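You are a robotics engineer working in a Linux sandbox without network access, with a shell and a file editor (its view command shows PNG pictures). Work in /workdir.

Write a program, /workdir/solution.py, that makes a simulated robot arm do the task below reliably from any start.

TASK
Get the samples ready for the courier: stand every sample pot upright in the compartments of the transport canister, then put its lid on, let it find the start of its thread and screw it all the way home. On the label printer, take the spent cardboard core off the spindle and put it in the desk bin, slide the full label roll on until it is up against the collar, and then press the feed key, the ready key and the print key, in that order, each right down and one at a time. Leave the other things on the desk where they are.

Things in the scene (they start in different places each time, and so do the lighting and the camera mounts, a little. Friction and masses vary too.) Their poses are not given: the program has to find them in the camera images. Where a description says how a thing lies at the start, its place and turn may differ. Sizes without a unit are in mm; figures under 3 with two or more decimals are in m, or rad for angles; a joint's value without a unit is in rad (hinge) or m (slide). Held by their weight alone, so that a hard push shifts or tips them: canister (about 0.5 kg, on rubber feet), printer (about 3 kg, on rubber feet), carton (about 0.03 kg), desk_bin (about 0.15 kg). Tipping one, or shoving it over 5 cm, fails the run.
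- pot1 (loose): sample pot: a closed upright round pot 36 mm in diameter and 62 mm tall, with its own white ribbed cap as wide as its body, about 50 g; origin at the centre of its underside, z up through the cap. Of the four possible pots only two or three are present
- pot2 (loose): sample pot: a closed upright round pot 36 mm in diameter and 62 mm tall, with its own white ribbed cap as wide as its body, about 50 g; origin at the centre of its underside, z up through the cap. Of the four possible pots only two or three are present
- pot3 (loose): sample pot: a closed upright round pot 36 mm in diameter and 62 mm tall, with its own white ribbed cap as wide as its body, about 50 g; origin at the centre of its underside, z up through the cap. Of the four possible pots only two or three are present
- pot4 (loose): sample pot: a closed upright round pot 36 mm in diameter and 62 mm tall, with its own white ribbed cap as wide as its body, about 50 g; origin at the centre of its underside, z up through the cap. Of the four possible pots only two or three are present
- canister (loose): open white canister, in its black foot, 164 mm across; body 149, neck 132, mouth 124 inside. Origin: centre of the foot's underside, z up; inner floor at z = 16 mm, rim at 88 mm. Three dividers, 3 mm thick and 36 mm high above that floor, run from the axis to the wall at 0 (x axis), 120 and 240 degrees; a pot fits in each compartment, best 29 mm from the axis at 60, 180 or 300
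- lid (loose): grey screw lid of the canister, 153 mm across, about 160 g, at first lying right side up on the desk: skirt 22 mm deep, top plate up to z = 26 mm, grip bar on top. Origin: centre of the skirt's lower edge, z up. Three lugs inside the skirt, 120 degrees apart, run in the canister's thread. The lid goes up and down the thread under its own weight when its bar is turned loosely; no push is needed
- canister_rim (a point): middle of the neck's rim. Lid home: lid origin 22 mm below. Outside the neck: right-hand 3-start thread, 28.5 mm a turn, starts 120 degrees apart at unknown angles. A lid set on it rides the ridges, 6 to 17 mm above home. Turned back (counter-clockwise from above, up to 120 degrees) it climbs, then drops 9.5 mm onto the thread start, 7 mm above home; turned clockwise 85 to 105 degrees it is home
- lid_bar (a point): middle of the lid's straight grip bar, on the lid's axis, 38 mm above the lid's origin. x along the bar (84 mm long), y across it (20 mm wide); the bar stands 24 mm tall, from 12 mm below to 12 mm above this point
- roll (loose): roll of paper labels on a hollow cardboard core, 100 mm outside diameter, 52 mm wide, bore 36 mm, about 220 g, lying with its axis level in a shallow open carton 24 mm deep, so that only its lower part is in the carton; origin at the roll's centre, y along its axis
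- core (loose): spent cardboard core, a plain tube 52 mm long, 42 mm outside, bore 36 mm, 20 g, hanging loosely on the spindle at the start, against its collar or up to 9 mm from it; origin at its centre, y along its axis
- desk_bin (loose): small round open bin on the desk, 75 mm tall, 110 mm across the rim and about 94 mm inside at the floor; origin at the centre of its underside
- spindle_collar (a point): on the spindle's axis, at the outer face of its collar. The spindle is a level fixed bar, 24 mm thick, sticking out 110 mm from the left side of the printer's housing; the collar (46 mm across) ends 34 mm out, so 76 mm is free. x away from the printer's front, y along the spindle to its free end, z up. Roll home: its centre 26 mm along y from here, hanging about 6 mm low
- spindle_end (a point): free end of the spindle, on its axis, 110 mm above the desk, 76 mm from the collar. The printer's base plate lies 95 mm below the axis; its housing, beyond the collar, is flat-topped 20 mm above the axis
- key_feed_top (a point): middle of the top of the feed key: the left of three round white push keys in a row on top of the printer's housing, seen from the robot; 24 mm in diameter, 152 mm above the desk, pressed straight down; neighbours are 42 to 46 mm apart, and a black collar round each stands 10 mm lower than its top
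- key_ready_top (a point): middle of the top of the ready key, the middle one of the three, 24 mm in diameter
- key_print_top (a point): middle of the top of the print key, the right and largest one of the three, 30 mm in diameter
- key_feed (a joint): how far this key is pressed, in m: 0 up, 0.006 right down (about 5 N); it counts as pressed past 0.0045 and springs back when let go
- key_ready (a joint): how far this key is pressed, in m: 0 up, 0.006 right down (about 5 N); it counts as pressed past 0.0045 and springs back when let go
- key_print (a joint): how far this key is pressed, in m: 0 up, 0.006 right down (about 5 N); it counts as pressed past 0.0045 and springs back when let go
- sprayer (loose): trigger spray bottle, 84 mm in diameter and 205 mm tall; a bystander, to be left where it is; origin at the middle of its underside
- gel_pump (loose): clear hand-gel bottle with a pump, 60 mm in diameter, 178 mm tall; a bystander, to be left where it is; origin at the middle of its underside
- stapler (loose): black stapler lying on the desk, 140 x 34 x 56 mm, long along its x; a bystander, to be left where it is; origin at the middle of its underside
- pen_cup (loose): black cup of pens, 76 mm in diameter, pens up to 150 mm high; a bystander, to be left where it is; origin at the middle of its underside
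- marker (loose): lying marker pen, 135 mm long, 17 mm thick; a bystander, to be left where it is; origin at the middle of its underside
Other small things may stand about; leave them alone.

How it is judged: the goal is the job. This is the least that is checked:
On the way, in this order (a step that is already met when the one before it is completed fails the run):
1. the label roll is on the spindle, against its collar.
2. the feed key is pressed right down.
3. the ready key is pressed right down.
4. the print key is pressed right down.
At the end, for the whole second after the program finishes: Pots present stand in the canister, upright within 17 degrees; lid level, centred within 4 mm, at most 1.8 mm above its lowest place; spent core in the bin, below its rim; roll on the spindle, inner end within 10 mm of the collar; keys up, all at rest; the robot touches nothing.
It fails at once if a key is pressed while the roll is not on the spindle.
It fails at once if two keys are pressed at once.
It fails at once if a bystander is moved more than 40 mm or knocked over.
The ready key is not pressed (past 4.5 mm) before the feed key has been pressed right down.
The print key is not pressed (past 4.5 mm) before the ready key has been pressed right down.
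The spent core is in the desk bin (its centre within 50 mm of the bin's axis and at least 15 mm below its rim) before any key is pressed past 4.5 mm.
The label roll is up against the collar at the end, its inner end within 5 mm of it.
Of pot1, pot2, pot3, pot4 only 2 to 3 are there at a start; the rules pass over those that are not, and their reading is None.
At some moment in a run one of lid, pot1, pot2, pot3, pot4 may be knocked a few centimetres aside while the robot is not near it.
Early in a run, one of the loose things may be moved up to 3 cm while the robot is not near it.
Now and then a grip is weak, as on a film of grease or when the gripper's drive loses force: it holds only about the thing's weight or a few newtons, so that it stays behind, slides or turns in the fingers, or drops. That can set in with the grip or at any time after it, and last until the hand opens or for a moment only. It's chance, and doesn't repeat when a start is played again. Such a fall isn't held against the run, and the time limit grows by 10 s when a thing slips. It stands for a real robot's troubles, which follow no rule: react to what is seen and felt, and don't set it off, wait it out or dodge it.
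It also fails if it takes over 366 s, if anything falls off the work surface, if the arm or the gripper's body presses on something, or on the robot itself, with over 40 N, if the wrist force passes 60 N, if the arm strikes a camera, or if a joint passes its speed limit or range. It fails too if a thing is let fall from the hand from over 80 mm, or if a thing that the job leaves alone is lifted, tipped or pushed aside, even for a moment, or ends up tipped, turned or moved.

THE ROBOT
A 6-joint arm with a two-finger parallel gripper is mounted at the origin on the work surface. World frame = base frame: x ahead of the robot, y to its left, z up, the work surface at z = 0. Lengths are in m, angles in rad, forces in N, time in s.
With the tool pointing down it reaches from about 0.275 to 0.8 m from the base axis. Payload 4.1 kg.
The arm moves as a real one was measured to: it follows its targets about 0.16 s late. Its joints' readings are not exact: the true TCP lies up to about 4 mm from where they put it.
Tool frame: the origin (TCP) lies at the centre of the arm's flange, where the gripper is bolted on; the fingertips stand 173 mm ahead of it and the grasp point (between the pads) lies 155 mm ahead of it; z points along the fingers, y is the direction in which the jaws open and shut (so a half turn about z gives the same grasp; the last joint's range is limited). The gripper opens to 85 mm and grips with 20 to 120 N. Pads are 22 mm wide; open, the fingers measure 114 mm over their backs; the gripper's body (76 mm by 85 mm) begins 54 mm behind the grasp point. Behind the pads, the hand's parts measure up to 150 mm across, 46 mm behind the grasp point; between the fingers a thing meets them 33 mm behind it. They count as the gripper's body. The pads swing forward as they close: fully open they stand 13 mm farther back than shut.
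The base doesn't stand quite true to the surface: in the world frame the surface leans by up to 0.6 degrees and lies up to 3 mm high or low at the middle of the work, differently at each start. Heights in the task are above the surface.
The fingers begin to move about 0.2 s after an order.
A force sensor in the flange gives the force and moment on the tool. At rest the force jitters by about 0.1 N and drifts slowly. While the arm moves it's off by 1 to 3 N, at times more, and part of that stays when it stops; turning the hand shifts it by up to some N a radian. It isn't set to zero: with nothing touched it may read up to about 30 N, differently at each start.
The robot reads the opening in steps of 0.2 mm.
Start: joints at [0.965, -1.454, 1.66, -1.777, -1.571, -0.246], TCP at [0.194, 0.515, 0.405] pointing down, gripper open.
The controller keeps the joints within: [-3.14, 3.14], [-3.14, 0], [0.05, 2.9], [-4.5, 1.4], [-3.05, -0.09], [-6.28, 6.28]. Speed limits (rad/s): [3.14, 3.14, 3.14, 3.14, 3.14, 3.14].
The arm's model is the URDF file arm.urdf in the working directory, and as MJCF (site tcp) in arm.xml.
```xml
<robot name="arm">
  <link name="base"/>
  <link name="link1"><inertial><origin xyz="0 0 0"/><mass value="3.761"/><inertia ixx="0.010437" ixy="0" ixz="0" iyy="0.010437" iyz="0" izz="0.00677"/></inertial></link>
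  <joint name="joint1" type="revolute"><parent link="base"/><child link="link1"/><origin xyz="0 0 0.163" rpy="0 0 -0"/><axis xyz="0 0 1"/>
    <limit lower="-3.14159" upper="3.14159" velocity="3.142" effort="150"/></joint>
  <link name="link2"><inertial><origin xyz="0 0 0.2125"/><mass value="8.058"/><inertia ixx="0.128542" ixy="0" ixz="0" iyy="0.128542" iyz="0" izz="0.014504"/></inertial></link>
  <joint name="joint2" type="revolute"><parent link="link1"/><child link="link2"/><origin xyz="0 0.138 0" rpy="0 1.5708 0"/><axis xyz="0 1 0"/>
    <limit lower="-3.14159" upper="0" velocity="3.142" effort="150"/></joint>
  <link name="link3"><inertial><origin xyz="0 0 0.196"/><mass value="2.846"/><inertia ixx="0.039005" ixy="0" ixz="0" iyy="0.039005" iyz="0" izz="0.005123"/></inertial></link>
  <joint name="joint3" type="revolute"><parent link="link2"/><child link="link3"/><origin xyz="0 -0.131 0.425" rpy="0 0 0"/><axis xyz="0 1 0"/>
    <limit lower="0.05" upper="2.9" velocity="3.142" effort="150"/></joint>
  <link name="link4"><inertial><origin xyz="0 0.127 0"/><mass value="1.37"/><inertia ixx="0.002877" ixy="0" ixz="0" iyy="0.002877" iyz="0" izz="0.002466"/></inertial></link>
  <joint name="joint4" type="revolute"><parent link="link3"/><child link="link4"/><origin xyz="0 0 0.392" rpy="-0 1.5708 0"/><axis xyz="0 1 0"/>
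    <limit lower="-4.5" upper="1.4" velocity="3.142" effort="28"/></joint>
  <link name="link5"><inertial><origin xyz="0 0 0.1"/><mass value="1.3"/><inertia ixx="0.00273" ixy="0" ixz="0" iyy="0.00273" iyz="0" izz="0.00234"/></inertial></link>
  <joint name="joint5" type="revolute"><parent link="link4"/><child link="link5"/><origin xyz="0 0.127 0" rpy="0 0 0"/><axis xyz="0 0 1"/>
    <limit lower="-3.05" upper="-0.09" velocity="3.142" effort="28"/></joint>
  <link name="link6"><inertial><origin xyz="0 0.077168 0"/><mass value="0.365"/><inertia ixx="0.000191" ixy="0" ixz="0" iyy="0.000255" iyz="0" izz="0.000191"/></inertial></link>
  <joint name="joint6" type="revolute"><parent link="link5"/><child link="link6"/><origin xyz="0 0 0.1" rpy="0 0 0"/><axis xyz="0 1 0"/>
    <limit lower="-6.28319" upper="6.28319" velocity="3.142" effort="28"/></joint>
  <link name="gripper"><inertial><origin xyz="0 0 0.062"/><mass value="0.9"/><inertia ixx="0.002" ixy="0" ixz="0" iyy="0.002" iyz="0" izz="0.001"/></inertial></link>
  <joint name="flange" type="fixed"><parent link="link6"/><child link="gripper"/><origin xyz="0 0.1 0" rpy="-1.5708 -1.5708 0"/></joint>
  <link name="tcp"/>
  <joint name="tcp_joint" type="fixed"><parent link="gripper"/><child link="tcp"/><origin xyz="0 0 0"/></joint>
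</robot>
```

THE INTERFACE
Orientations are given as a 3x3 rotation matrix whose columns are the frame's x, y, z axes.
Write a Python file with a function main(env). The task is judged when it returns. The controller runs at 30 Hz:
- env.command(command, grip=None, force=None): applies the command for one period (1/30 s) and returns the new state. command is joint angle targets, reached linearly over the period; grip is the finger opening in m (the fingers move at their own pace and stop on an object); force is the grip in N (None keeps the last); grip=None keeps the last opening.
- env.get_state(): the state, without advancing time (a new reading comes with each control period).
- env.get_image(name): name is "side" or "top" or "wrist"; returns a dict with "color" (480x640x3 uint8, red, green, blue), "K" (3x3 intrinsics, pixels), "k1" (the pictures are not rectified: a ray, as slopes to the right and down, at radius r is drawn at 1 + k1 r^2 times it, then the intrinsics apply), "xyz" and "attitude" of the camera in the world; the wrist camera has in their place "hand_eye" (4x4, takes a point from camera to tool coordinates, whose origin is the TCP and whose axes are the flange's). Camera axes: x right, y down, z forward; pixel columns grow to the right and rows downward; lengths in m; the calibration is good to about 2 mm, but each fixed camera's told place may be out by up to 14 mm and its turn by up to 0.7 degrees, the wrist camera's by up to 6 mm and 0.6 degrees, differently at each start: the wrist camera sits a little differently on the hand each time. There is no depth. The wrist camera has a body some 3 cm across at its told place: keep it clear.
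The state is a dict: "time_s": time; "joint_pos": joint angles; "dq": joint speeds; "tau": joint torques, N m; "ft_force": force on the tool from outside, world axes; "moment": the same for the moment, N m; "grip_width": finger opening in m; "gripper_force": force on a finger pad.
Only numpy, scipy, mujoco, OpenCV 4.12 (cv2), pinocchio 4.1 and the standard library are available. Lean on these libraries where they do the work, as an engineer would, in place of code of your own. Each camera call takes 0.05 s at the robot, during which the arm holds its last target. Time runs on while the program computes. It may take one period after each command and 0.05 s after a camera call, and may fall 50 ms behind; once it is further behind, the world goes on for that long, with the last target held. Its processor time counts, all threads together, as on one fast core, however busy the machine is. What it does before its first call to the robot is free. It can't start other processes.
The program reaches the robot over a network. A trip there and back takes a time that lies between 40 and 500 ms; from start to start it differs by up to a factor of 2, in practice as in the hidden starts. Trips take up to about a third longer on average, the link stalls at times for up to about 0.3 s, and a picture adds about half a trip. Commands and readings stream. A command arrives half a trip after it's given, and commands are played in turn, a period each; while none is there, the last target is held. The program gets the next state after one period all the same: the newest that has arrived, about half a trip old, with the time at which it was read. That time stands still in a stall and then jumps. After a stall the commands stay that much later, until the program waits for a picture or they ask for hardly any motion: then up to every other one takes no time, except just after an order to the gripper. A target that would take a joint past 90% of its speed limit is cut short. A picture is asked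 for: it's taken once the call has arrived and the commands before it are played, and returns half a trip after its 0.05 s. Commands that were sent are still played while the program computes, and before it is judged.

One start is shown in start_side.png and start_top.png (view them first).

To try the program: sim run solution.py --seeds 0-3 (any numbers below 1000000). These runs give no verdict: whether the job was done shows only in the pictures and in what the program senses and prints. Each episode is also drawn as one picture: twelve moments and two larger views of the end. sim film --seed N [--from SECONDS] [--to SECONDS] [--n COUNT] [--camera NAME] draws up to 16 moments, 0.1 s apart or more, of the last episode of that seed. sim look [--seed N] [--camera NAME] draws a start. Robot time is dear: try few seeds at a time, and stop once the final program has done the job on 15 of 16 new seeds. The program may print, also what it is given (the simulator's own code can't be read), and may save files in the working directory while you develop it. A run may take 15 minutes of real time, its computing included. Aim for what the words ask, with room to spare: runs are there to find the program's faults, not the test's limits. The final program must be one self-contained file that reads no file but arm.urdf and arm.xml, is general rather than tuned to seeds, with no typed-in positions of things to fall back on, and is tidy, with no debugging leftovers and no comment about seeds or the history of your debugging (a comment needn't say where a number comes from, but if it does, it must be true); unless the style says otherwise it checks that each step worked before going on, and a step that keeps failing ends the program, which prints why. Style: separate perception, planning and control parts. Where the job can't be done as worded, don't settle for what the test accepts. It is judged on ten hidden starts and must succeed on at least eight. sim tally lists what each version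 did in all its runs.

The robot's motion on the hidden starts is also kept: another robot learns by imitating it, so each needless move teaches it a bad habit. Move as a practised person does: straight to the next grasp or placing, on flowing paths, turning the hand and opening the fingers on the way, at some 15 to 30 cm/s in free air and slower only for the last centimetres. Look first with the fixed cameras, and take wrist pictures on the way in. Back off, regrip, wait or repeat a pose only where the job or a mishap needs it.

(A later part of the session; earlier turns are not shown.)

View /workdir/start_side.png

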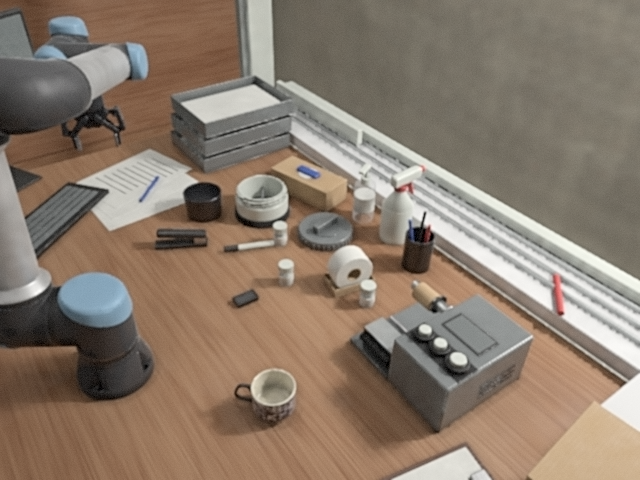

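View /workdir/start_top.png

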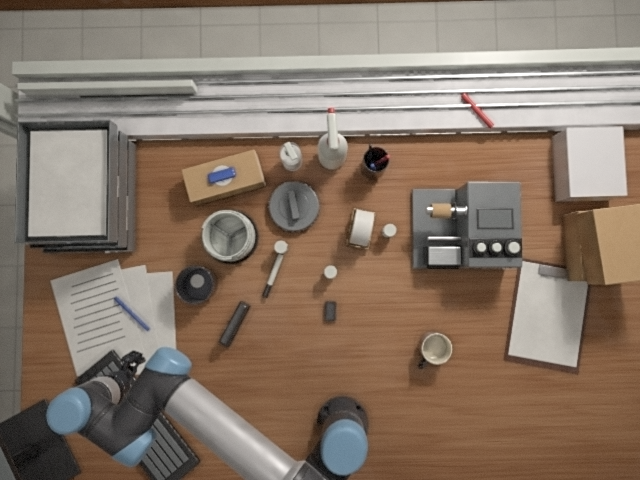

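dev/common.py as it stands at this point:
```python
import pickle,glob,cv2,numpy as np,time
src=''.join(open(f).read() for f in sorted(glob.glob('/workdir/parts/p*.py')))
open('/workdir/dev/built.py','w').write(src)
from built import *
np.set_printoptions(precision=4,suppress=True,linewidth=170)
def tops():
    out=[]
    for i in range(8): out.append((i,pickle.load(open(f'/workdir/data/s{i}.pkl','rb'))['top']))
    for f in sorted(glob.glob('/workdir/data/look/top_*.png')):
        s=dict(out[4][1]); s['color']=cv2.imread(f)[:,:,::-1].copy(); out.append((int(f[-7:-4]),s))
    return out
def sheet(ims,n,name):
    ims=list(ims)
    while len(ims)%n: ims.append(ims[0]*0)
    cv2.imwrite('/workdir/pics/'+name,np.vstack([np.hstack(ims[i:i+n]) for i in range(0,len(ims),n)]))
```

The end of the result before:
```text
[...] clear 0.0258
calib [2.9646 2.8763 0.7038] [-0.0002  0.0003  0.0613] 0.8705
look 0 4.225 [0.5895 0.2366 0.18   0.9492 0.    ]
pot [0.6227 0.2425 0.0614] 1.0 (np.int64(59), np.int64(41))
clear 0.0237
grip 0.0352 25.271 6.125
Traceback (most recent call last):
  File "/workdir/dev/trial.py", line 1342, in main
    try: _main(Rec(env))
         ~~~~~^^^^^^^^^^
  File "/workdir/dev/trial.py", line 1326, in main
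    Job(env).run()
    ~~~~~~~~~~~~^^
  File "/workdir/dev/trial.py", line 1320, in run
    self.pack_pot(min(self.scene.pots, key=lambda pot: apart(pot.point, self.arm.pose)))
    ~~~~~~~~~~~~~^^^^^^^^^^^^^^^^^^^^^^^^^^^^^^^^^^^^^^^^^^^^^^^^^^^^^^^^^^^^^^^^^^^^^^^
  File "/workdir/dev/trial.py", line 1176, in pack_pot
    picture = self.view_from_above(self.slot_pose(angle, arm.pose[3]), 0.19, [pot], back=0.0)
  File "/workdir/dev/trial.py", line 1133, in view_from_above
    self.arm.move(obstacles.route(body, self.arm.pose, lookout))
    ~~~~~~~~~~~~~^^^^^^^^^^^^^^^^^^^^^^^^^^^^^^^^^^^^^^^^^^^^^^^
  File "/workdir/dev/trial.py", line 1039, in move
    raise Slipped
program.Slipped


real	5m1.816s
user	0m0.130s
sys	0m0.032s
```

```bash
cd /workdir/dev; wc -l ../parts/*; cat > pics.py <<'E'
from common import *
import sys
ims=[]
for a in sys.argv[1:]:
    sd,ix=a.split(':'); R=pickle.load(open(f'../data/run{sd}.pkl','rb'))
    for i in ix.split(','):
        im=([s for n,s in R['shots'] if n=='top'][int(i[1:])] if i[0]=='t' else R['pics'][int(i)][0])['color'][:,:,::-1].copy(); cv2.putText(im,f'{sd}:{i}',(5,20),0,.7,(0,255,255),2); ims.append(im)
sheet(ims,min(3,len(ims)),'a.png')
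E
cat > tr.py <<'E'
from common import *
import sys
R=pickle.load(open(f'../data/run{sys.argv[1]}.pkl','rb'));k=Kinematics()
S=[x for x in R['states'] if float(sys.argv[2])<=x[2]['time_s']<=float(sys.argv[3])]
np.set_printoptions(precision=1)
for q,g,s in S[::int(sys.argv[4])]: print('%.2f'%s['time_s'],k.pose(q)[2:4]*[1e3,1/DEG],k.pose(s['joint_pos'])[:4]*[1e3,1e3,1e3,1/DEG],s['ft_force']-S[0][2]['ft_force'],'%.2f %.2f %.2f'%tuple(s['moment']-S[0][2]['moment']),'%.0f %.1f %.0f'%(g*1e3,s['grip_width']*1e3,s['gripper_force']))
E
python pics.py 0:1,3,4,8,9,10,11,13,16,17,19,20; python tr.py 1 5.6 8 3; echo; python tr.py 0 42.3 49.3 5; echo;  python tr.py 0 85.5 90 5
```

View /workdir/pics/a.png

View /workdir/pics/film_14_1.png

```text
   93 ../parts/p0.py
    3 ../parts/p0b.py
  158 ../parts/p1.py
  124 ../parts/p1b.py
  262 ../parts/p1c.py
  162 ../parts/p2.py
   66 ../parts/p3.py
   90 ../parts/p3b.py
   35 ../parts/p4.py
  105 ../parts/p4b.py
  230 ../parts/p5.py
 1328 total
5.62 [59.6 54.4] [622.6 242.4  65.2  54.4] [0. 0. 0.] 0.00 0.00 0.00 0 54.1 0
5.73 [59.6 54.4] [622.6 242.4  61.2  54.4] [0.6 0.1 0.5] -0.00 0.00 0.00 0 54.1 0
5.83 [59.6 54.4] [622.7 242.5  60.1  54.4] [ 0.9 -0.9  0.5] 0.00 0.00 -0.01 0 54.1 0
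5.92 [59.6 54.4] [622.7 242.5  59.7  54.4] [ 0.4 -0.2  0.1] -0.00 0.01 -0.01 0 44.4 0
6.02 [59.6 54.4] [622.9 242.5  59.9  54.4] [0.7 0.  1.7] 0.02 -0.05 0.01 0 35.2 25
6.12 [59.6 54.4] [622.9 242.5  59.8  54.4] [ 0.7 -0.2  2.4] 0.03 0.03 0.00 0 35.2 25
6.22 [60.8 54.4] [622.8 242.5  59.8  54.4] [ 0.7 -0.1  2.4] 0.04 0.03 -0.00 0 35.2 25
6.33 [68.3 54.4] [622.8 242.5  59.7  54.4] [ 0.4 -0.1  0.3] 0.01 0.01 0.00 0 35.9 2
6.42 [84.8 54.4] [622.7 242.5  59.6  54.4] [ 0.4 -0.   0.5] -0.00 0.01 -0.00 0 35.9 1
6.53 [109.4  54.4] [622.7 242.5  59.8  54.4] [ 0.6 -0.5 -0.1] -0.01 0.01 0.00 0 35.9 1
6.62 [135.   54.2] [622.6 242.4  61.9  54.4] [ 1.3  0.  -0.5] -0.02 -0.01 -0.00 0 35.9 1
6.72 [156.2  53.3] [622.5 242.4  68.9  54.4] [ 0.5 -1.1 -1.5] -0.03 0.01 0.00 0 35.9 1
6.83 [168.3  51.5] [622.7 242.4  85.6  54.4] [ 0.2  0.4 -2. ] -0.02 0.03 0.00 0 32.7 0
6.92 [172.6  49.7] [622.7 242.8 108.1  54.3] [ 1.   0.2 -0.7] -0.04 -0.01 -0.01 0 16.6 0
7.03 [174.2  48.7] [620.2 246.  133.8  53.9] [ 1.6 -1.  -0.6] -0.12 -0.06 -0.01 0 0.6 0

42.38 [135.9 171.9] [663.4 -28.9 135.8 171.9] [0. 0. 0.] 0.00 0.00 0.00 24 24.0 0
42.54 [135.9 175.2] [663.4 -28.9 135.8 171.9] [-0.2  0.3 -0.2] 0.00 0.00 -0.00 24 24.0 0
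42.71 [ 135.9 -175.7] [663.4 -28.9 135.9 172. ] [ 0.  -0.   0.1] -0.00 -0.01 -0.01 24 24.0 0
42.88 [ 135.9 -166.2] [663.4 -28.9 135.9 175.2] [-0.   0.3  0.5] 0.00 0.02 -0.01 24 24.0 0
43.04 [ 135.9 -156.6] [ 663.5  -28.9  135.9 -176.9] [ 0.3 -0.9  1.2] -0.05 -0.07 -0.09 24 24.0 2
43.21 [ 135.9 -147.1] [ 663.7  -29.   136.4 -167.7] [ 0.3 -2.5  6.2] -0.06 0.11 -0.17 24 24.0 5
43.37 [ 135.9 -137.5] [ 663.9  -29.1  136.9 -158.6] [ 0.7 -3.   9.8] -0.11 0.13 -0.26 24 24.0 7
43.54 [ 135.9 -128. ] [ 664.2  -29.1  137.4 -148.6] [ 1.2 -4.7 15.3] -0.13 0.22 -0.39 24 24.0 11
43.71 [ 135.9 -118.4] [ 664.4  -29.2  137.9 -139.1] [ 2.9 -6.1 19.6] -0.27 0.18 -0.47 24 24.0 14
43.87 [ 135.9 -109.4] [ 664.5  -29.1  138.4 -130. ] [-1.  -4.3 26.9] 0.47 1.43 -0.79 24 24.0 23
44.04 [ 135.9 -106.4] [ 664.6  -29.1  139.  -120. ] [ 1.1 -6.3 31.5] 0.05 1.31 -0.83 24 24.0 25
44.21 [ 135.9 -106.3] [ 664.6  -29.1  139.4 -113.5] [-2.5 -4.1 36.3] 0.43 2.57 -1.14 24 24.2 32
44.77 [ 135.9 -105.9] [ 664.6  -29.2  139.8 -106.4] [-4.5 -4.2 40.8] 0.38 3.24 -1.29 24 24.2 35
44.93 [135.9 -99.6] [ 664.6  -29.2  139.8 -106.4] [-4.4 -4.  40.5] 0.38 3.24 -1.29 24 24.2 35
45.10 [135.9 -90.1] [ 664.7  -29.2  139.8 -105.7] [-3.9 -4.8 40.7] 0.35 3.12 -1.21 24 24.2 33
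45.27 [135.9 -80.6] [ 664.8  -29.1  140.1 -100.3] [-3.  -2.3 44.7] 0.82 3.10 -1.42 24 24.2 38
45.43 [135.9 -71. ] [665.1 -29.1 140.6 -91.6] [-0.8 -4.1 47.9] 0.56 2.79 -1.52 24 24.2 40
45.60 [135.9 -61.5] [665.2 -29.2 141.1 -82.2] [-1.8 -2.  52.6] 0.81 3.33 -1.74 24 24.2 44
45.76 [135.9 -51.9] [664.3 -29.  139.  -73. ] [10.7 -6.2 -0.9] -0.52 0.07 0.06 24 24.0 0
45.93 [135.9 -42.4] [663.4 -28.9 135.9 -63. ] [12.8 -5.1  1. ] -0.52 -0.01 -0.05 24 24.0 2
46.10 [135.9 -32.8] [663.7 -29.  136.4 -53.5] [13.2 -5.3  6.9] -0.59 -0.05 -0.17 24 24.0 5
46.27 [135.9 -25.5] [663.9 -29.1 136.9 -43.9] [14.9 -3.8 11.5] -0.51 -0.07 -0.31 24 24.0 8
46.43 [135.9 -24.6] [664.2 -29.1 137.4 -34.4] [15.1 -2.  14.9] -0.64 -0.09 -0.44 24 24.0 11
46.60 [135.9 -24.6] [664.3 -29.  137.8 -27.2] [13.7  0.4 20.7] 0.10 0.45 -0.64 24 24.0 17
47.12 [135.6 -26.5] [664.3 -28.9 138.  -24.6] [12.8  1.7 20.9] 0.20 0.58 -0.71 24 24.0 18
47.28 [134.5 -35.1] [664.3 -28.9 138.  -24.6] [13.2  1.8 21.1] 0.20 0.59 -0.70 24 24.0 17
47.46 [133.3 -44.6] [664.3 -28.9 137.6 -26.8] [16.1 -0.5 11.9] -0.25 -0.36 -0.14 24 24.0 5
47.62 [132.2 -54.2] [663.4 -28.9 134.8 -34. ] [15.2 -2.8  0.2] -0.58 -0.18 -0.01 24 24.0 0
47.79 [131.  -63.7] [663.4 -28.9 133.5 -43.1] [15.4 -3.8  0.2] -0.58 -0.15 0.01 24 24.0 0
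47.96 [129.8 -73.3] [663.5 -28.9 132.4 -52.6] [14.2 -3.9  3.3] -0.54 -0.04 0.13 24 24.0 2
48.12 [128.6 -82.8] [663.6 -28.9 131.4 -62.2] [12.2 -5.8  3.9] -0.54 0.02 0.14 24 24.0 2
48.29 [127.4 -92.4] [663.6 -28.9 130.4 -71.7] [12.2 -6.7  6.3] -0.52 0.01 0.21 24 24.0 4
48.46 [ 126.2 -101.4] [663.8 -29.  129.5 -81.3] [11.1 -7.4  5.9] -0.51 0.03 0.13 24 24.0 2
48.62 [ 125.9 -104.5] [663.9 -29.  128.5 -90.8] [ 9.4 -8.  11.2] -0.43 0.17 0.30 24 24.0 6
48.79 [ 125.9 -104.6] [664.  -29.  127.6 -99.6] [ 7.3 -7.6  9.7] -0.42 0.12 0.22 24 24.0 5

85.52 [ 175.6 -178.1] [ 525.  -384.3  175.7 -178.1] [0. 0. 0.] 0.00 0.00 0.00 0 0.0 0
85.69 [ 175.4 -178.1] [ 525.  -384.3  175.7 -178.1] [ 0.2 -0.2  0.3] -0.00 0.01 -0.00 0 0.0 0
85.86 [ 175.1 -178.1] [ 525.  -384.3  175.6 -178.1] [-0.  -0.2 -0. ] -0.01 0.01 -0.01 0 0.0 0
86.03 [ 174.9 -178.1] [ 525.  -384.3  175.4 -178.1] [-0.   0.3 -0. ] 0.00 0.01 -0.00 0 0.0 0
86.19 [ 174.4 -178.1] [ 525.  -384.3  175.2 -178.1] [ 0.3  0.3 -0.1] 0.02 0.01 -0.01 0 0.0 0
86.36 [ 173.9 -178.1] [ 525.  -384.3  174.9 -178.1] [ 0.5  0.4 -0.1] 0.01 0.00 -0.00 0 0.0 0
86.53 [ 173.4 -178.1] [ 525.  -384.3  174.5 -178.1] [ 0.4  0.3 -0. ] 0.01 -0.01 0.00 0 0.0 0
86.69 [ 172.9 -178.1] [ 525.  -384.3  174.  -178.1] [ 0.4  0.2 -0.2] 0.01 0.01 0.00 0 0.0 0
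86.86 [ 172.4 -178.1] [ 525.  -384.3  173.5 -178.1] [-0.3  0.2  0.4] 0.00 0.01 -0.01 0 0.0 0
87.03 [ 171.9 -178.1] [ 525.  -384.3  173.1 -178.1] [-0.9  0.6  1.8] 0.13 0.15 -0.01 0 0.0 1
87.19 [ 171.4 -178.1] [ 525.  -384.3  172.6 -178.1] [-0.7  0.4  1.7] 0.16 0.16 0.00 0 0.0 1
87.36 [ 170.9 -178.1] [ 525.  -384.3  172.1 -178.1] [-1.1  1.3  1.8] 0.18 0.21 -0.00 0 0.0 1
87.53 [ 170.4 -178.1] [ 525.  -384.3  171.7 -178.1] [-1.2  0.8  1.9] 0.20 0.22 -0.01 0 0.0 1
87.69 [ 169.9 -178.1] [ 525.  -384.3  171.2 -178.1] [-1.   0.9  2.7] 0.22 0.25 -0.00 0 0.0 1
87.86 [ 169.4 -178.1] [ 525.  -384.3  170.7 -178.1] [-0.9  0.4  2.9] 0.24 0.27 0.00 0 0.0 1
88.03 [ 168.9 -178.1] [ 525.  -384.3  170.2 -178.1] [-1.4  0.8  3.1] 0.26 0.30 -0.00 0 0.0 2
88.19 [ 168.4 -178.1] [ 525.  -384.3  169.8 -178.1] [-1.1  1.4  3.2] 0.31 0.32 0.00 0 0.0 2
88.36 [ 167.9 -178.1] [ 525.  -384.3  169.3 -178.1] [-1.4  1.4  3.4] 0.33 0.35 -0.01 0 0.0 2
88.53 [ 167.4 -178.1] [ 525.  -384.3  168.8 -178.1] [-1.4  1.7  4.1] 0.36 0.37 -0.01 0 0.0 2
88.69 [ 166.9 -178.1] [ 525.  -384.3  168.3 -178.1] [-1.6  1.8  4.2] 0.39 0.40 0.00 0 0.0 2
88.86 [ 166.4 -178.1] [ 525.  -384.3  167.9 -178.1] [-1.7  1.6  4.3] 0.42 0.42 -0.01 0 0.0 2
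89.03 [ 165.9 -178.1] [ 525.  -384.3  167.4 -178.1] [-2.3  1.9  5.4] 0.44 0.47 -0.01 0 0.0 2
89.19 [ 165.4 -178.1] [ 525.  -384.4  167.1 -178.1] [-3.5  3.4  9.6] 0.80 0.87 -0.01 0 0.0 5
89.36 [ 170.5 -178.1] [ 525.  -384.4  167.  -178.1] [-4.7  4.6 13.7] 1.17 1.30 -0.01 0 0.0 7
89.53 [ 184.6 -178.1] [ 525.1 -384.4  166.9 -178.1] [-5.6  4.9 15.4] 1.35 1.49 -0.01 0 0.0 7
89.69 [ 185.7 -178.1] [ 525.  -384.3  170.9 -178.1] [-0.9  2.   2. ] 0.37 0.20 0.00 0 0.0 1
89.86 [ 179.2 -178.1] [ 525.3 -389.8  181.9 -178.1] [0.4 0.9 0.5] 0.11 0.02 0.00 0 0.0 0
```

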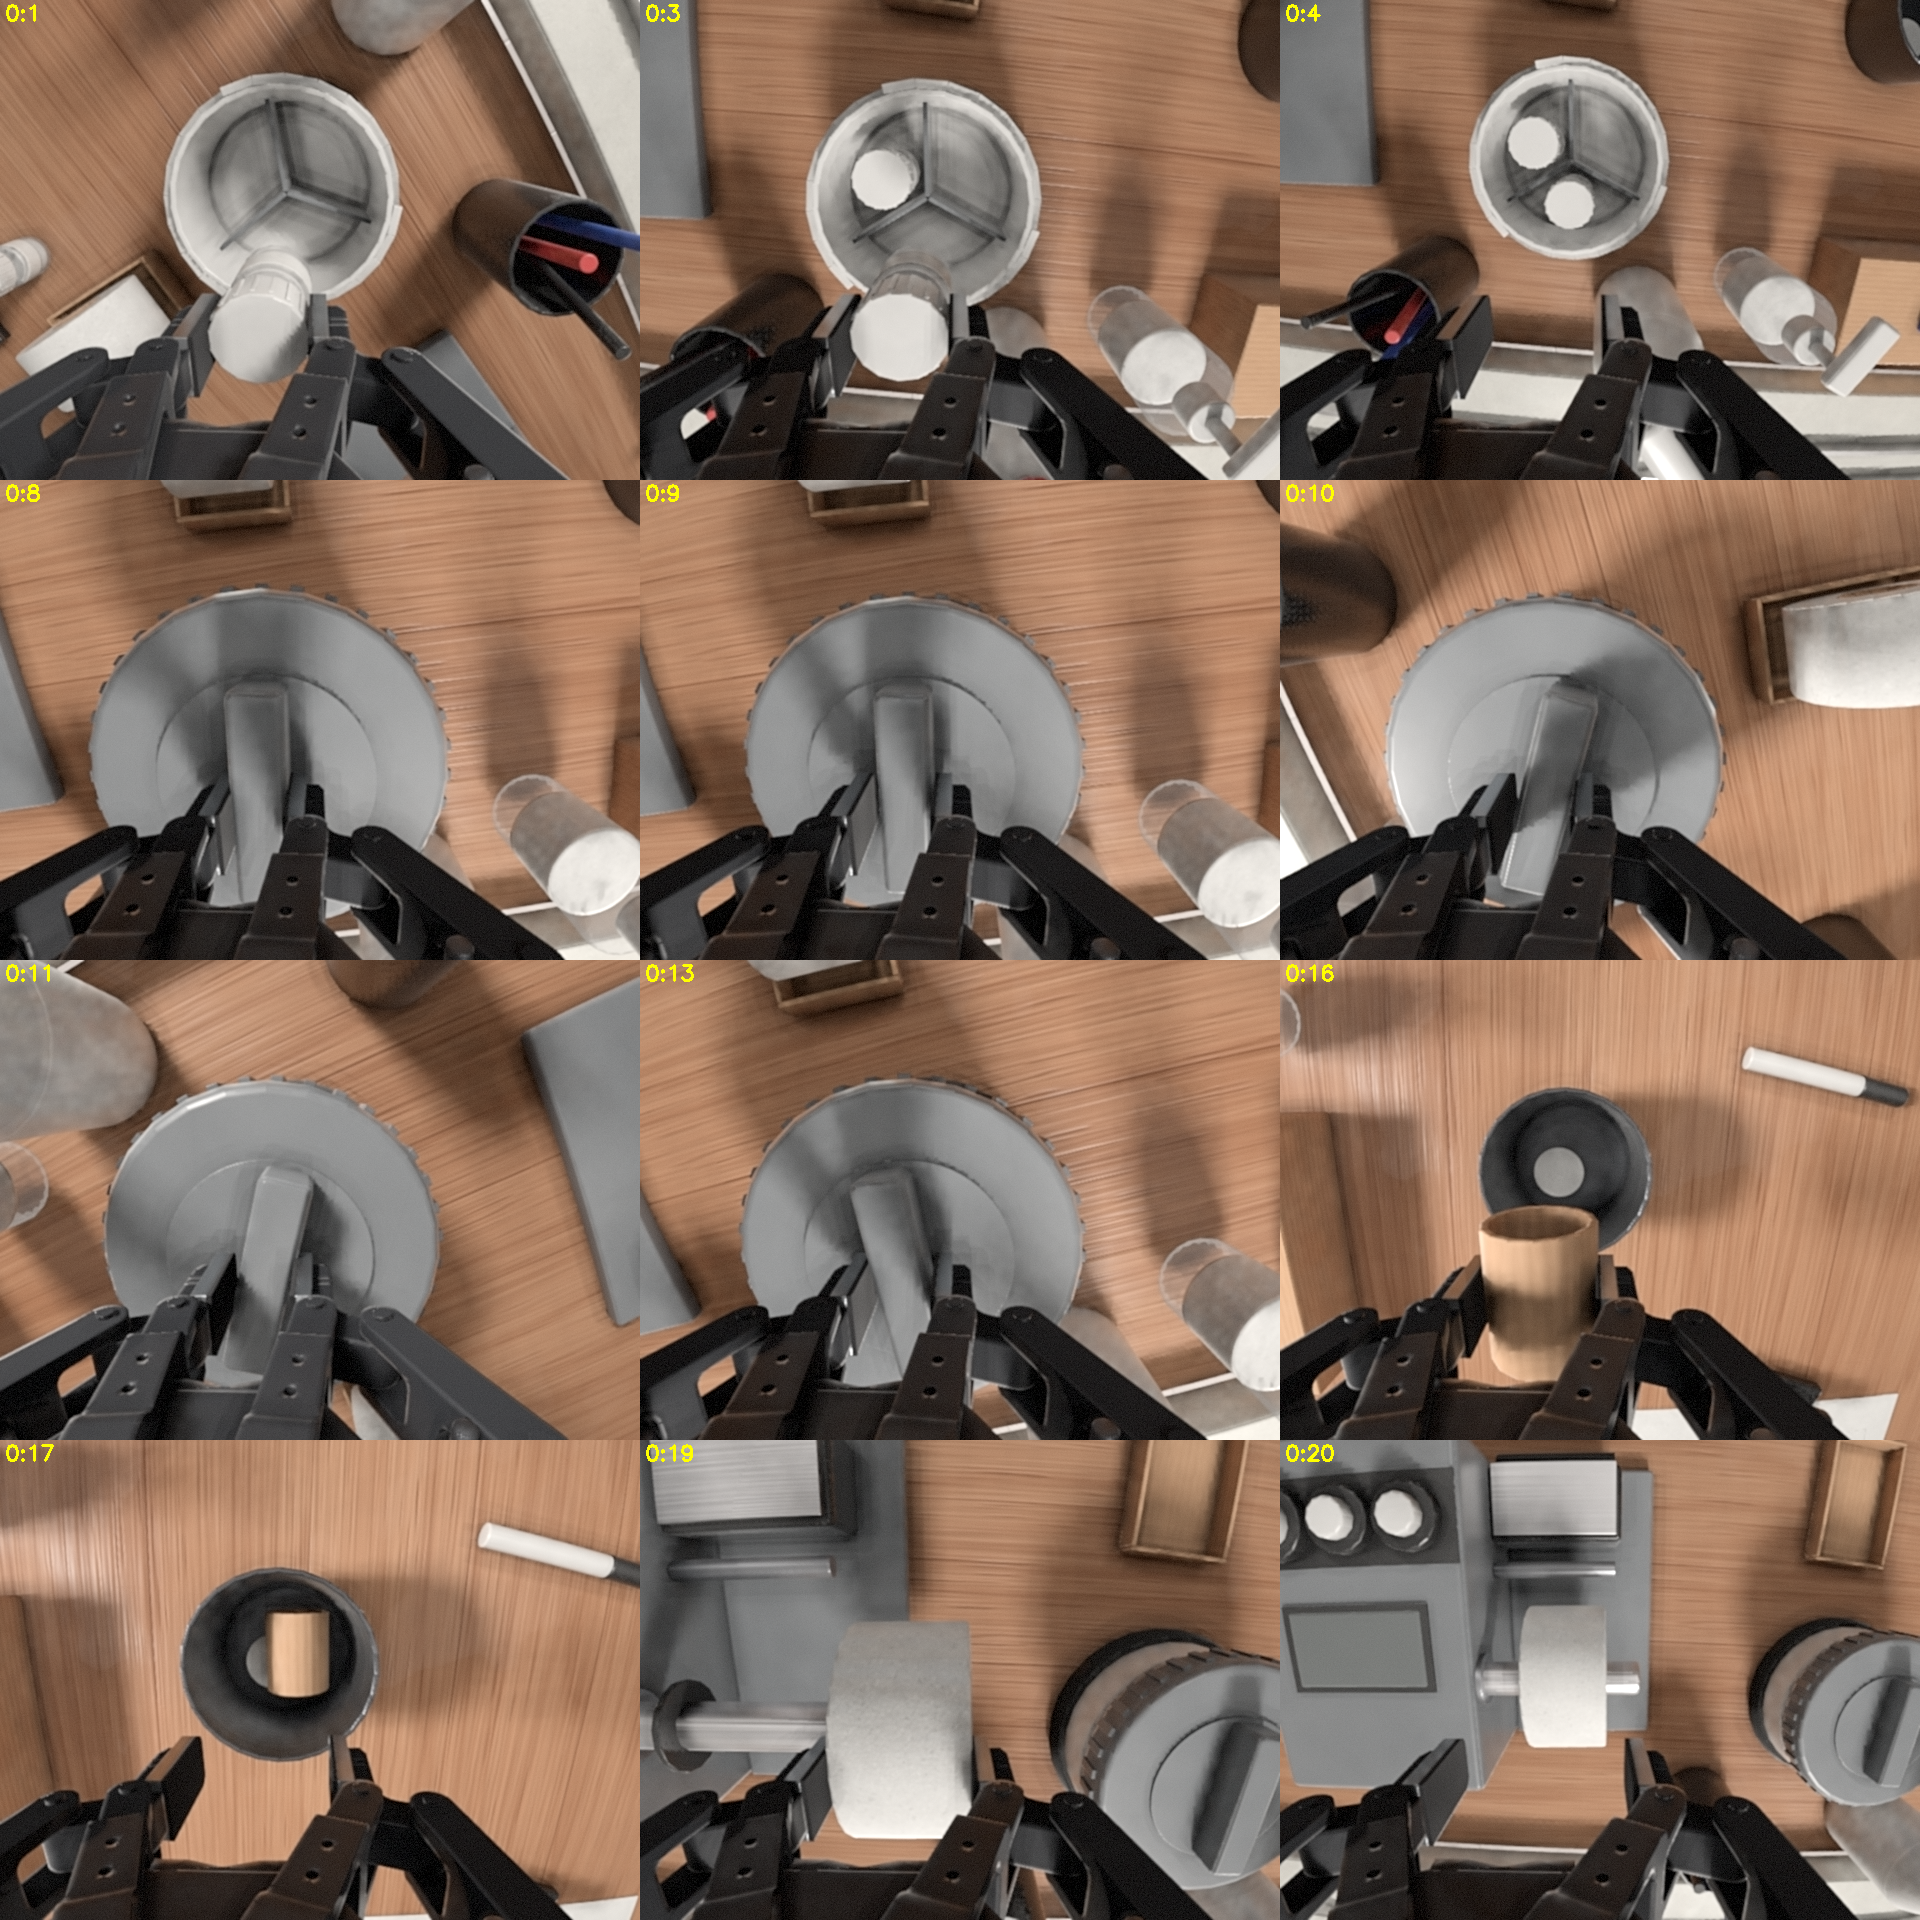

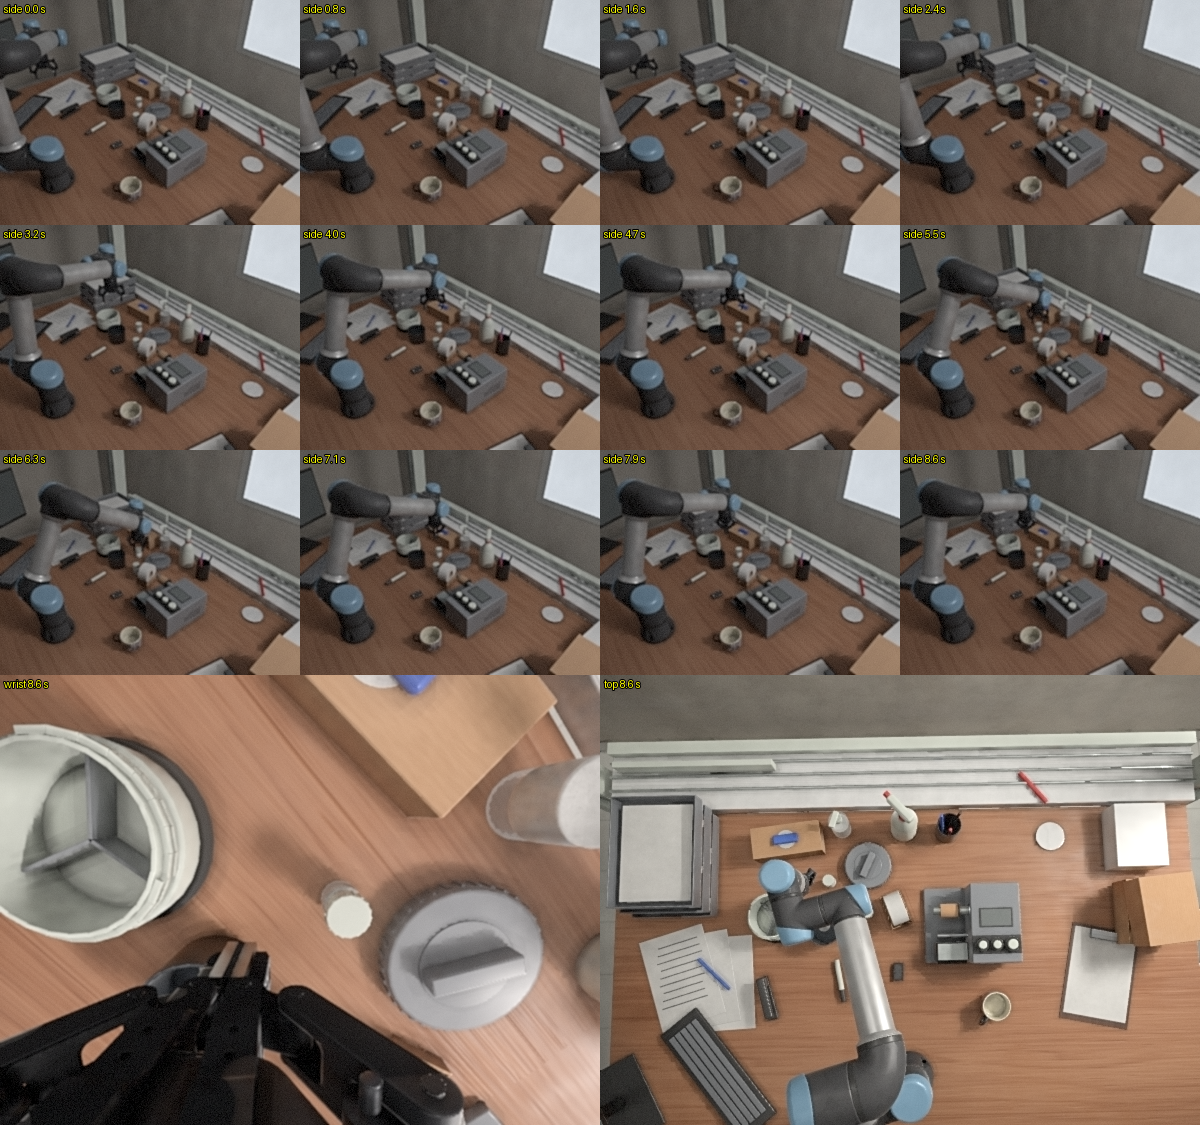

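```bash
cd /workdir/dev; python tr.py 0 20.5 24.6 9; cat > t8.py <<'E'
from common import *
import built; built.log=lambda *a:0
k=Kinematics(); rows=[]
for sd in range(4):
    d=pickle.load(open(f'../data/g{sd}.pkl','rb'));L=d['log']; pl=d['plane']
    dz=lambda P,h: 1e3*(P[2]-h-pl[0]-pl[1]*(P[0]-.5)-pl[2]*P[1])
    up=lambda P,h: np.r_[P[:2],P[2]-dz(P,h)/1e3]
    S=Survey(Picture.from_fixed_camera(d['top'])); core=S.core(S.keys()); o=''
    for i,(n,im,s) in enumerate(L):
        p=Picture(im,k.frame(s['joint_pos']+d['dq'])@d['he']); p.visible[290:]=0
        if n=='can': o+=' can %.1f'%dz(measure_canister(p,up(d['can'],.088)).point,.088)
        if n=='pot': o+=' pot %.1f'%dz(next(measure_pot(p,up(d['pots'][i-3],.062),.02)).point,.062)
        if n=='lid':
            c=measure_lid(p,up(d['lid'],.026),.02,[]).point; o+=' lid %.1f'%dz(c,.026)
            c=measure_lid(p,up(d['lid'],.026),.00001,[]).point
            P=c+np.arange(.068,.082,.0002)[:,None,None]*heading(np.arange(0,360,.25)*DEG)
            I=p.sample(p.project(P))[:,:,::-1].astype('u1'); I[[20,30,40],::40]=(0,0,255); rows.append(I)
        if n=='roll': o+=' roll %.1f'%dz(measure_roll(p,up(d['roll'],.052),.02).point,.05)
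        if n=='key': K=measure_keys(p,up(d['key'],.152),np.pi/2); o+=' keys %.1f %.1f'%(apart(K[0],K[1])*1e3,apart(K[1],K[2])*1e3)
        if n=='sp' and i<15: o+=' core %.1f'%dz(measure_spindle(p,Thing(up(core.point,.104),core.yaw))[0].point,.104)
    print(o)
sheet(rows,1,'a.png')
E
python t8.py
```

View /workdir/pics/a.png

```text
20.50 [  85.8 -175. ] [ 693.8  -26.3   86.3 -175. ] [0. 0. 0.] 0.00 0.00 0.00 0 35.3 18
20.81 [  85.6 -175. ] [ 693.9  -26.3   85.8 -175. ] [-0.3  0.2  0.1] 0.01 0.00 0.00 0 35.3 18
21.11 [  84.8 -175. ] [ 693.9  -26.3   85.6 -175. ] [-0.2  0.   0.6] 0.00 0.00 0.01 0 35.3 18
21.41 [  83.6 -175. ] [ 693.9  -26.3   84.9 -175. ] [-0.7  0.9  1.1] 0.01 0.01 0.00 0 35.3 18
21.71 [  82.4 -175. ] [ 693.9  -26.3   83.8 -175. ] [-0.6  0.7 -0.2] 0.02 0.02 -0.01 0 35.3 18
22.01 [  81.2 -175. ] [ 693.9  -26.3   82.6 -175. ] [-0.8  0.9  0.6] 0.02 0.02 -0.01 0 35.3 18
22.31 [  80. -175.] [ 693.9  -26.3   81.4 -175. ] [-0.9  0.7  0.3] 0.02 0.04 -0.00 0 35.3 18
22.61 [  78.8 -175. ] [ 694.   -26.3   80.4 -175. ] [-1.7  0.8  2.6] 0.07 0.16 -0.00 0 35.3 18
22.91 [  77.6 -175. ] [ 694.   -26.3   79.3 -175. ] [-1.   1.1  2.8] 0.10 0.08 -0.01 0 35.3 18
23.21 [  76.4 -175. ] [ 694.   -26.3   78.1 -175. ] [-1.   0.5  2.8] 0.08 0.04 -0.01 0 35.3 18
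23.51 [  75.4 -175. ] [ 694.   -26.3   76.9 -175. ] [-1.   0.7  3. ] 0.08 0.05 -0.01 0 35.3 18
23.81 [  74.8 -175. ] [ 694.   -26.3   75.8 -175. ] [-1.1  0.1  2.8] 0.06 0.04 -0.01 0 35.3 18
24.11 [  74.8 -175. ] [ 694.   -26.3   75.1 -175. ] [-0.7  0.3  2.4] 0.08 0.03 -0.02 44 35.3 18
24.41 [  74.8 -175. ] [ 694.   -26.3   75.  -175. ] [-0.8  0.3  2.4] 0.07 0.03 -0.01 44 35.3 18
 can 0.8 pot 0.1 pot 3.4 lid -6.1 lid -0.0 lid 0.1 lid 0.6 can 0.9 can 0.6 roll 4.3 core -4.7 keys 42.0 45.5 core -3.3 roll 3.0
 can 1.0 pot 2.3 pot -1.3 lid -7.8 lid -6.4 lid -1.0 lid -1.2 can 1.0 can 1.4 roll -0.6 core -4.9 keys 41.5 45.2 core -3.3 roll -1.1
 can 1.6 pot 0.4 pot 3.8 lid 0.7 lid 0.4 lid 0.2 lid 0.6 can 2.0 can 1.1 roll 5.8 core -2.4 keys 42.1 46.1 core -1.7 roll 4.3
Traceback (most recent call last):
  File "/workdir/dev/t8.py", line 11, in <module>
    if n=='can': o+=' can %.1f'%dz(measure_canister(p,up(d['can'],.088)).point,.088)
                                   ^^^^^^^^^^^^^^^^^^^^^^^^^^^^^^^^^^^^^^^^^^^
AttributeError: 'NoneType' object has no attribute 'point'
```

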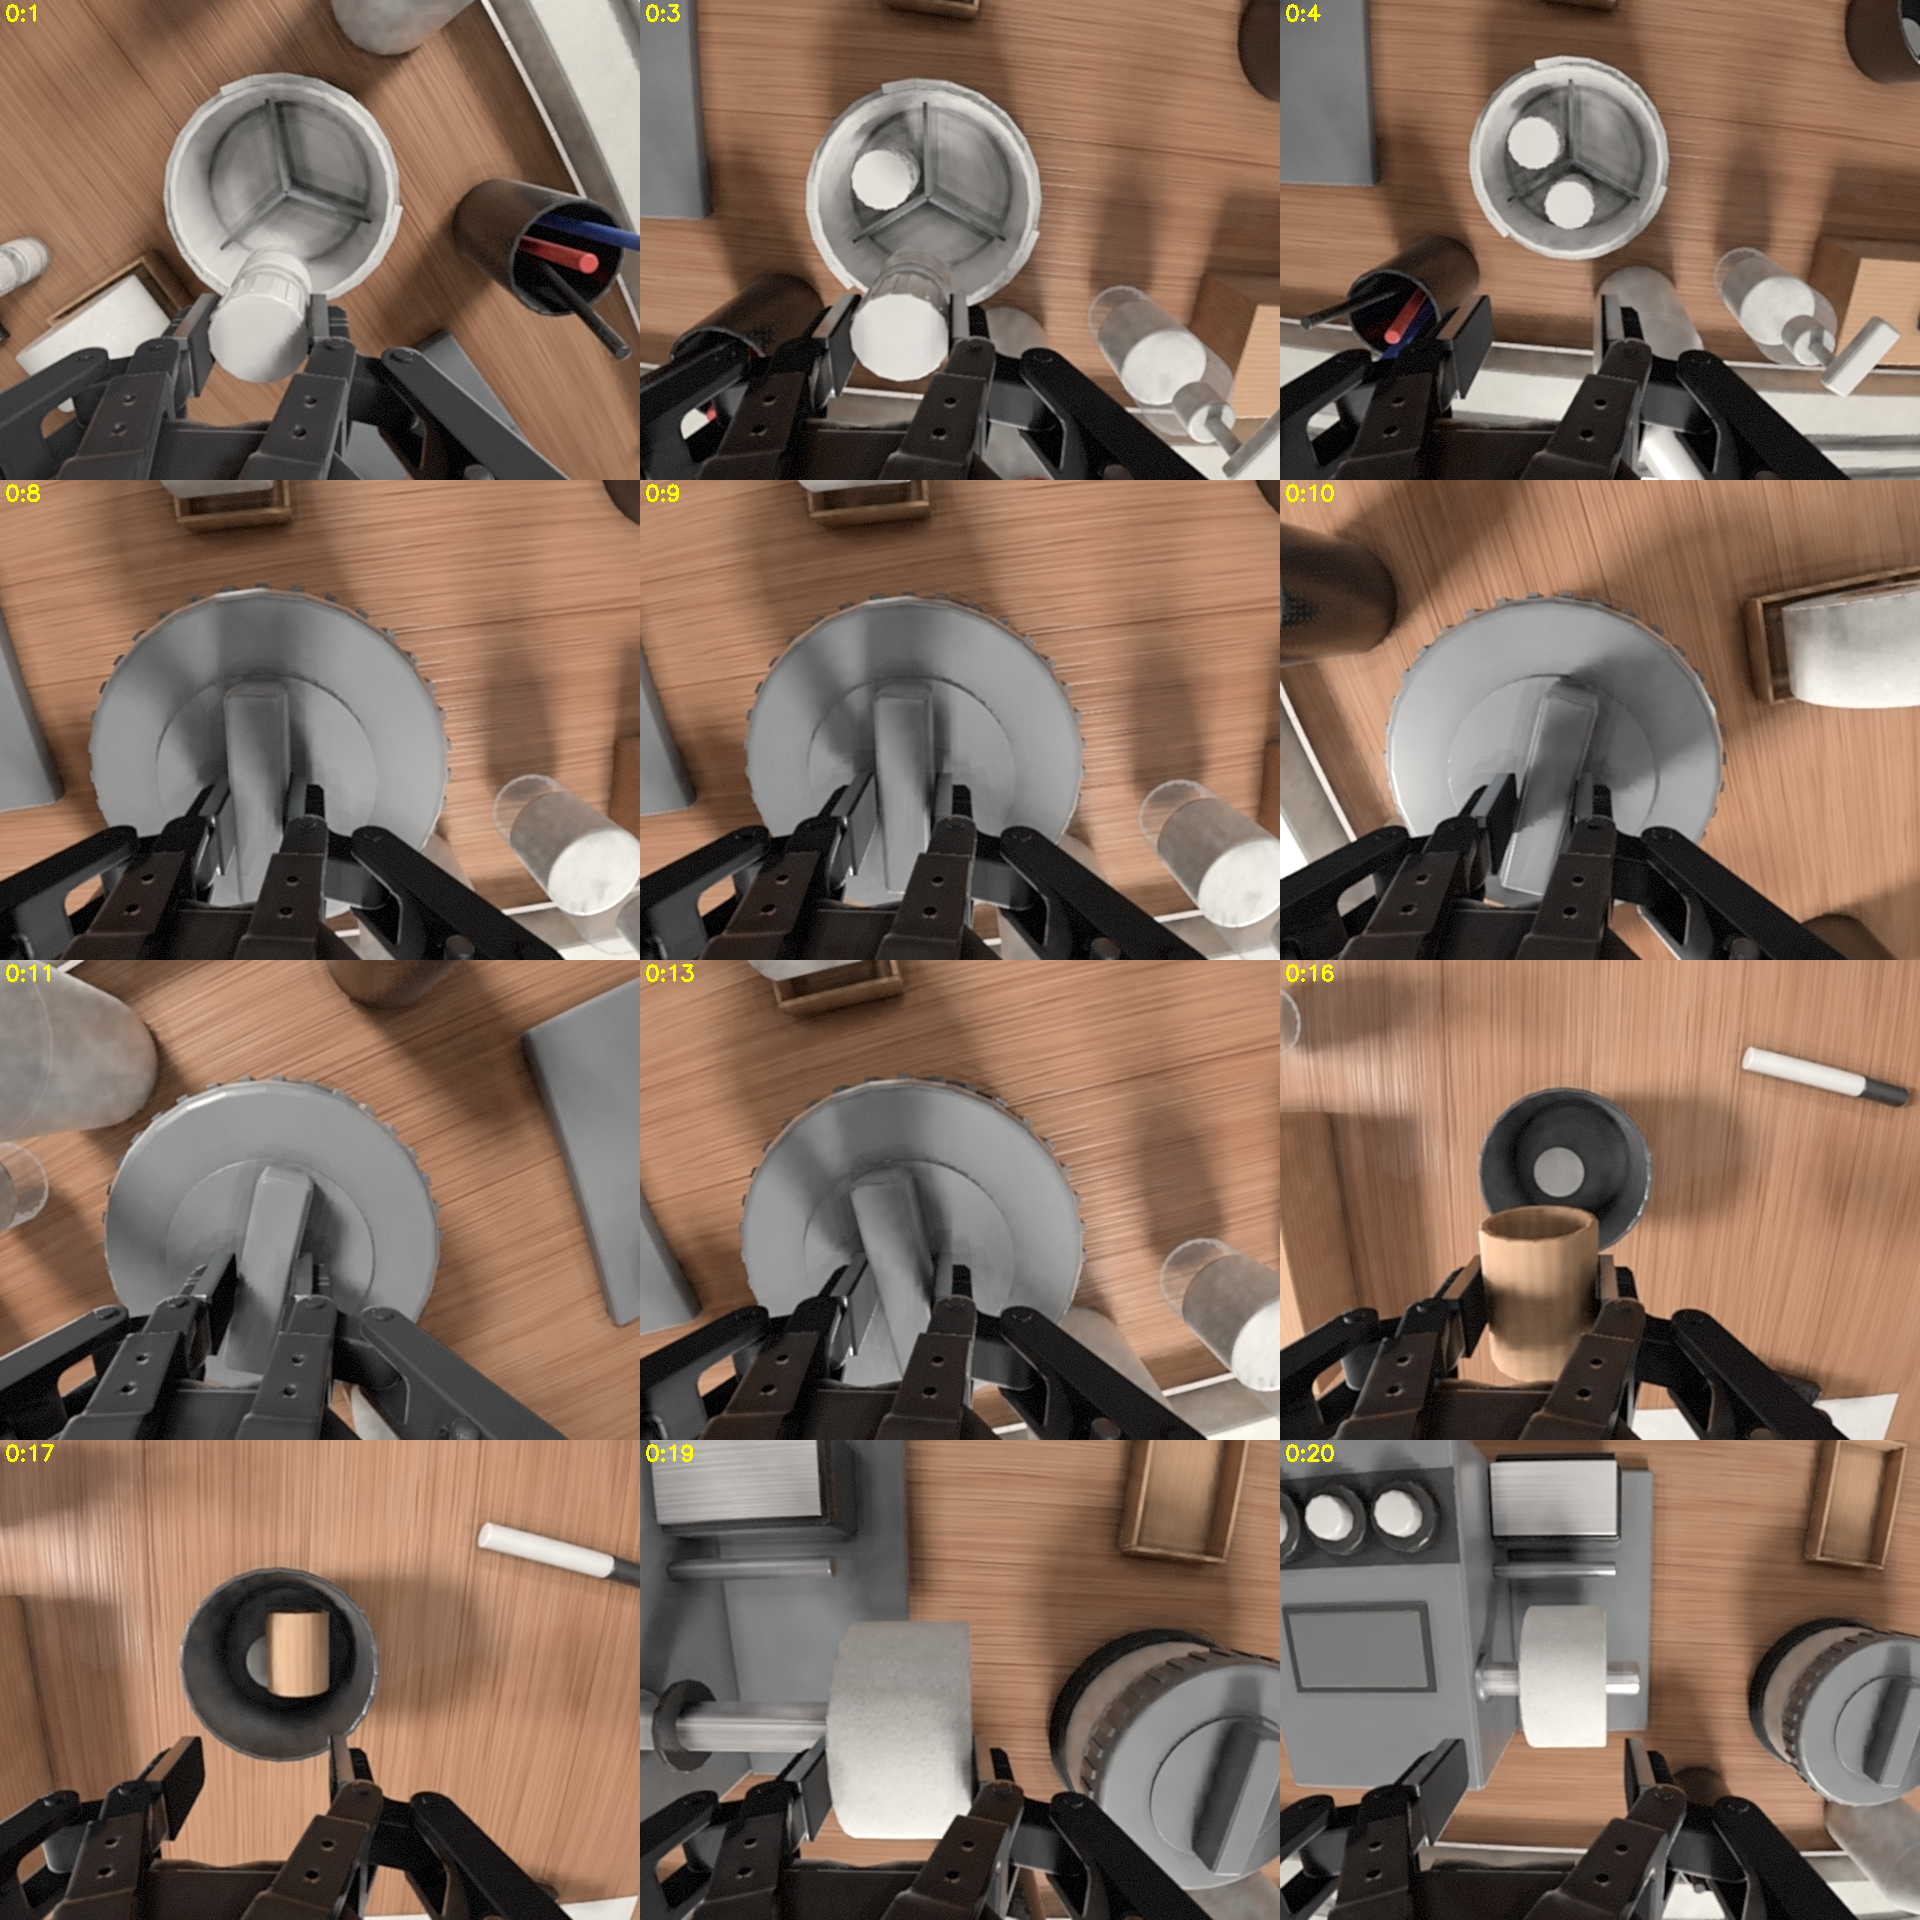

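```bash
cd /workdir/dev; sed -i 's/range(4)/range(3)/' t8.py; python t8.py >/dev/null; python - <<'E'
from common import *
R=pickle.load(open('../data/run0.pkl','rb'))
last=None
for q,g,s in R['states']:
    v=(g,round(s['gripper_force']/3))
    if g==0 and v!=last and s['time_s']<80: print('%.2f %.1f %.1f'%(s['time_s'],s['grip_width']*1e3,s['gripper_force']),end=' | ')
    last=v
E
```

View /workdir/pics/a.png

```text
5.30 54.1 0.0 | 5.83 35.2 25.4 | 16.00 54.1 0.0 | 16.54 35.2 25.1 | 19.94 35.2 19.6 | 19.98 35.3 18.3 | 30.15 44.0 0.0 | 30.95 19.7 15.5 | 30.98 19.3 40.5 | 31.02 19.3 40.9 | 31.86 19.3 40.5 | 40.72 19.3 40.5 | 59.94 62.0 0.0 | 60.48 40.4 28.0 | 60.51 40.4 24.9 | 70.86 74.1 0.0 | 71.42 50.7 61.1 | 71.92 50.5 62.3 |
```

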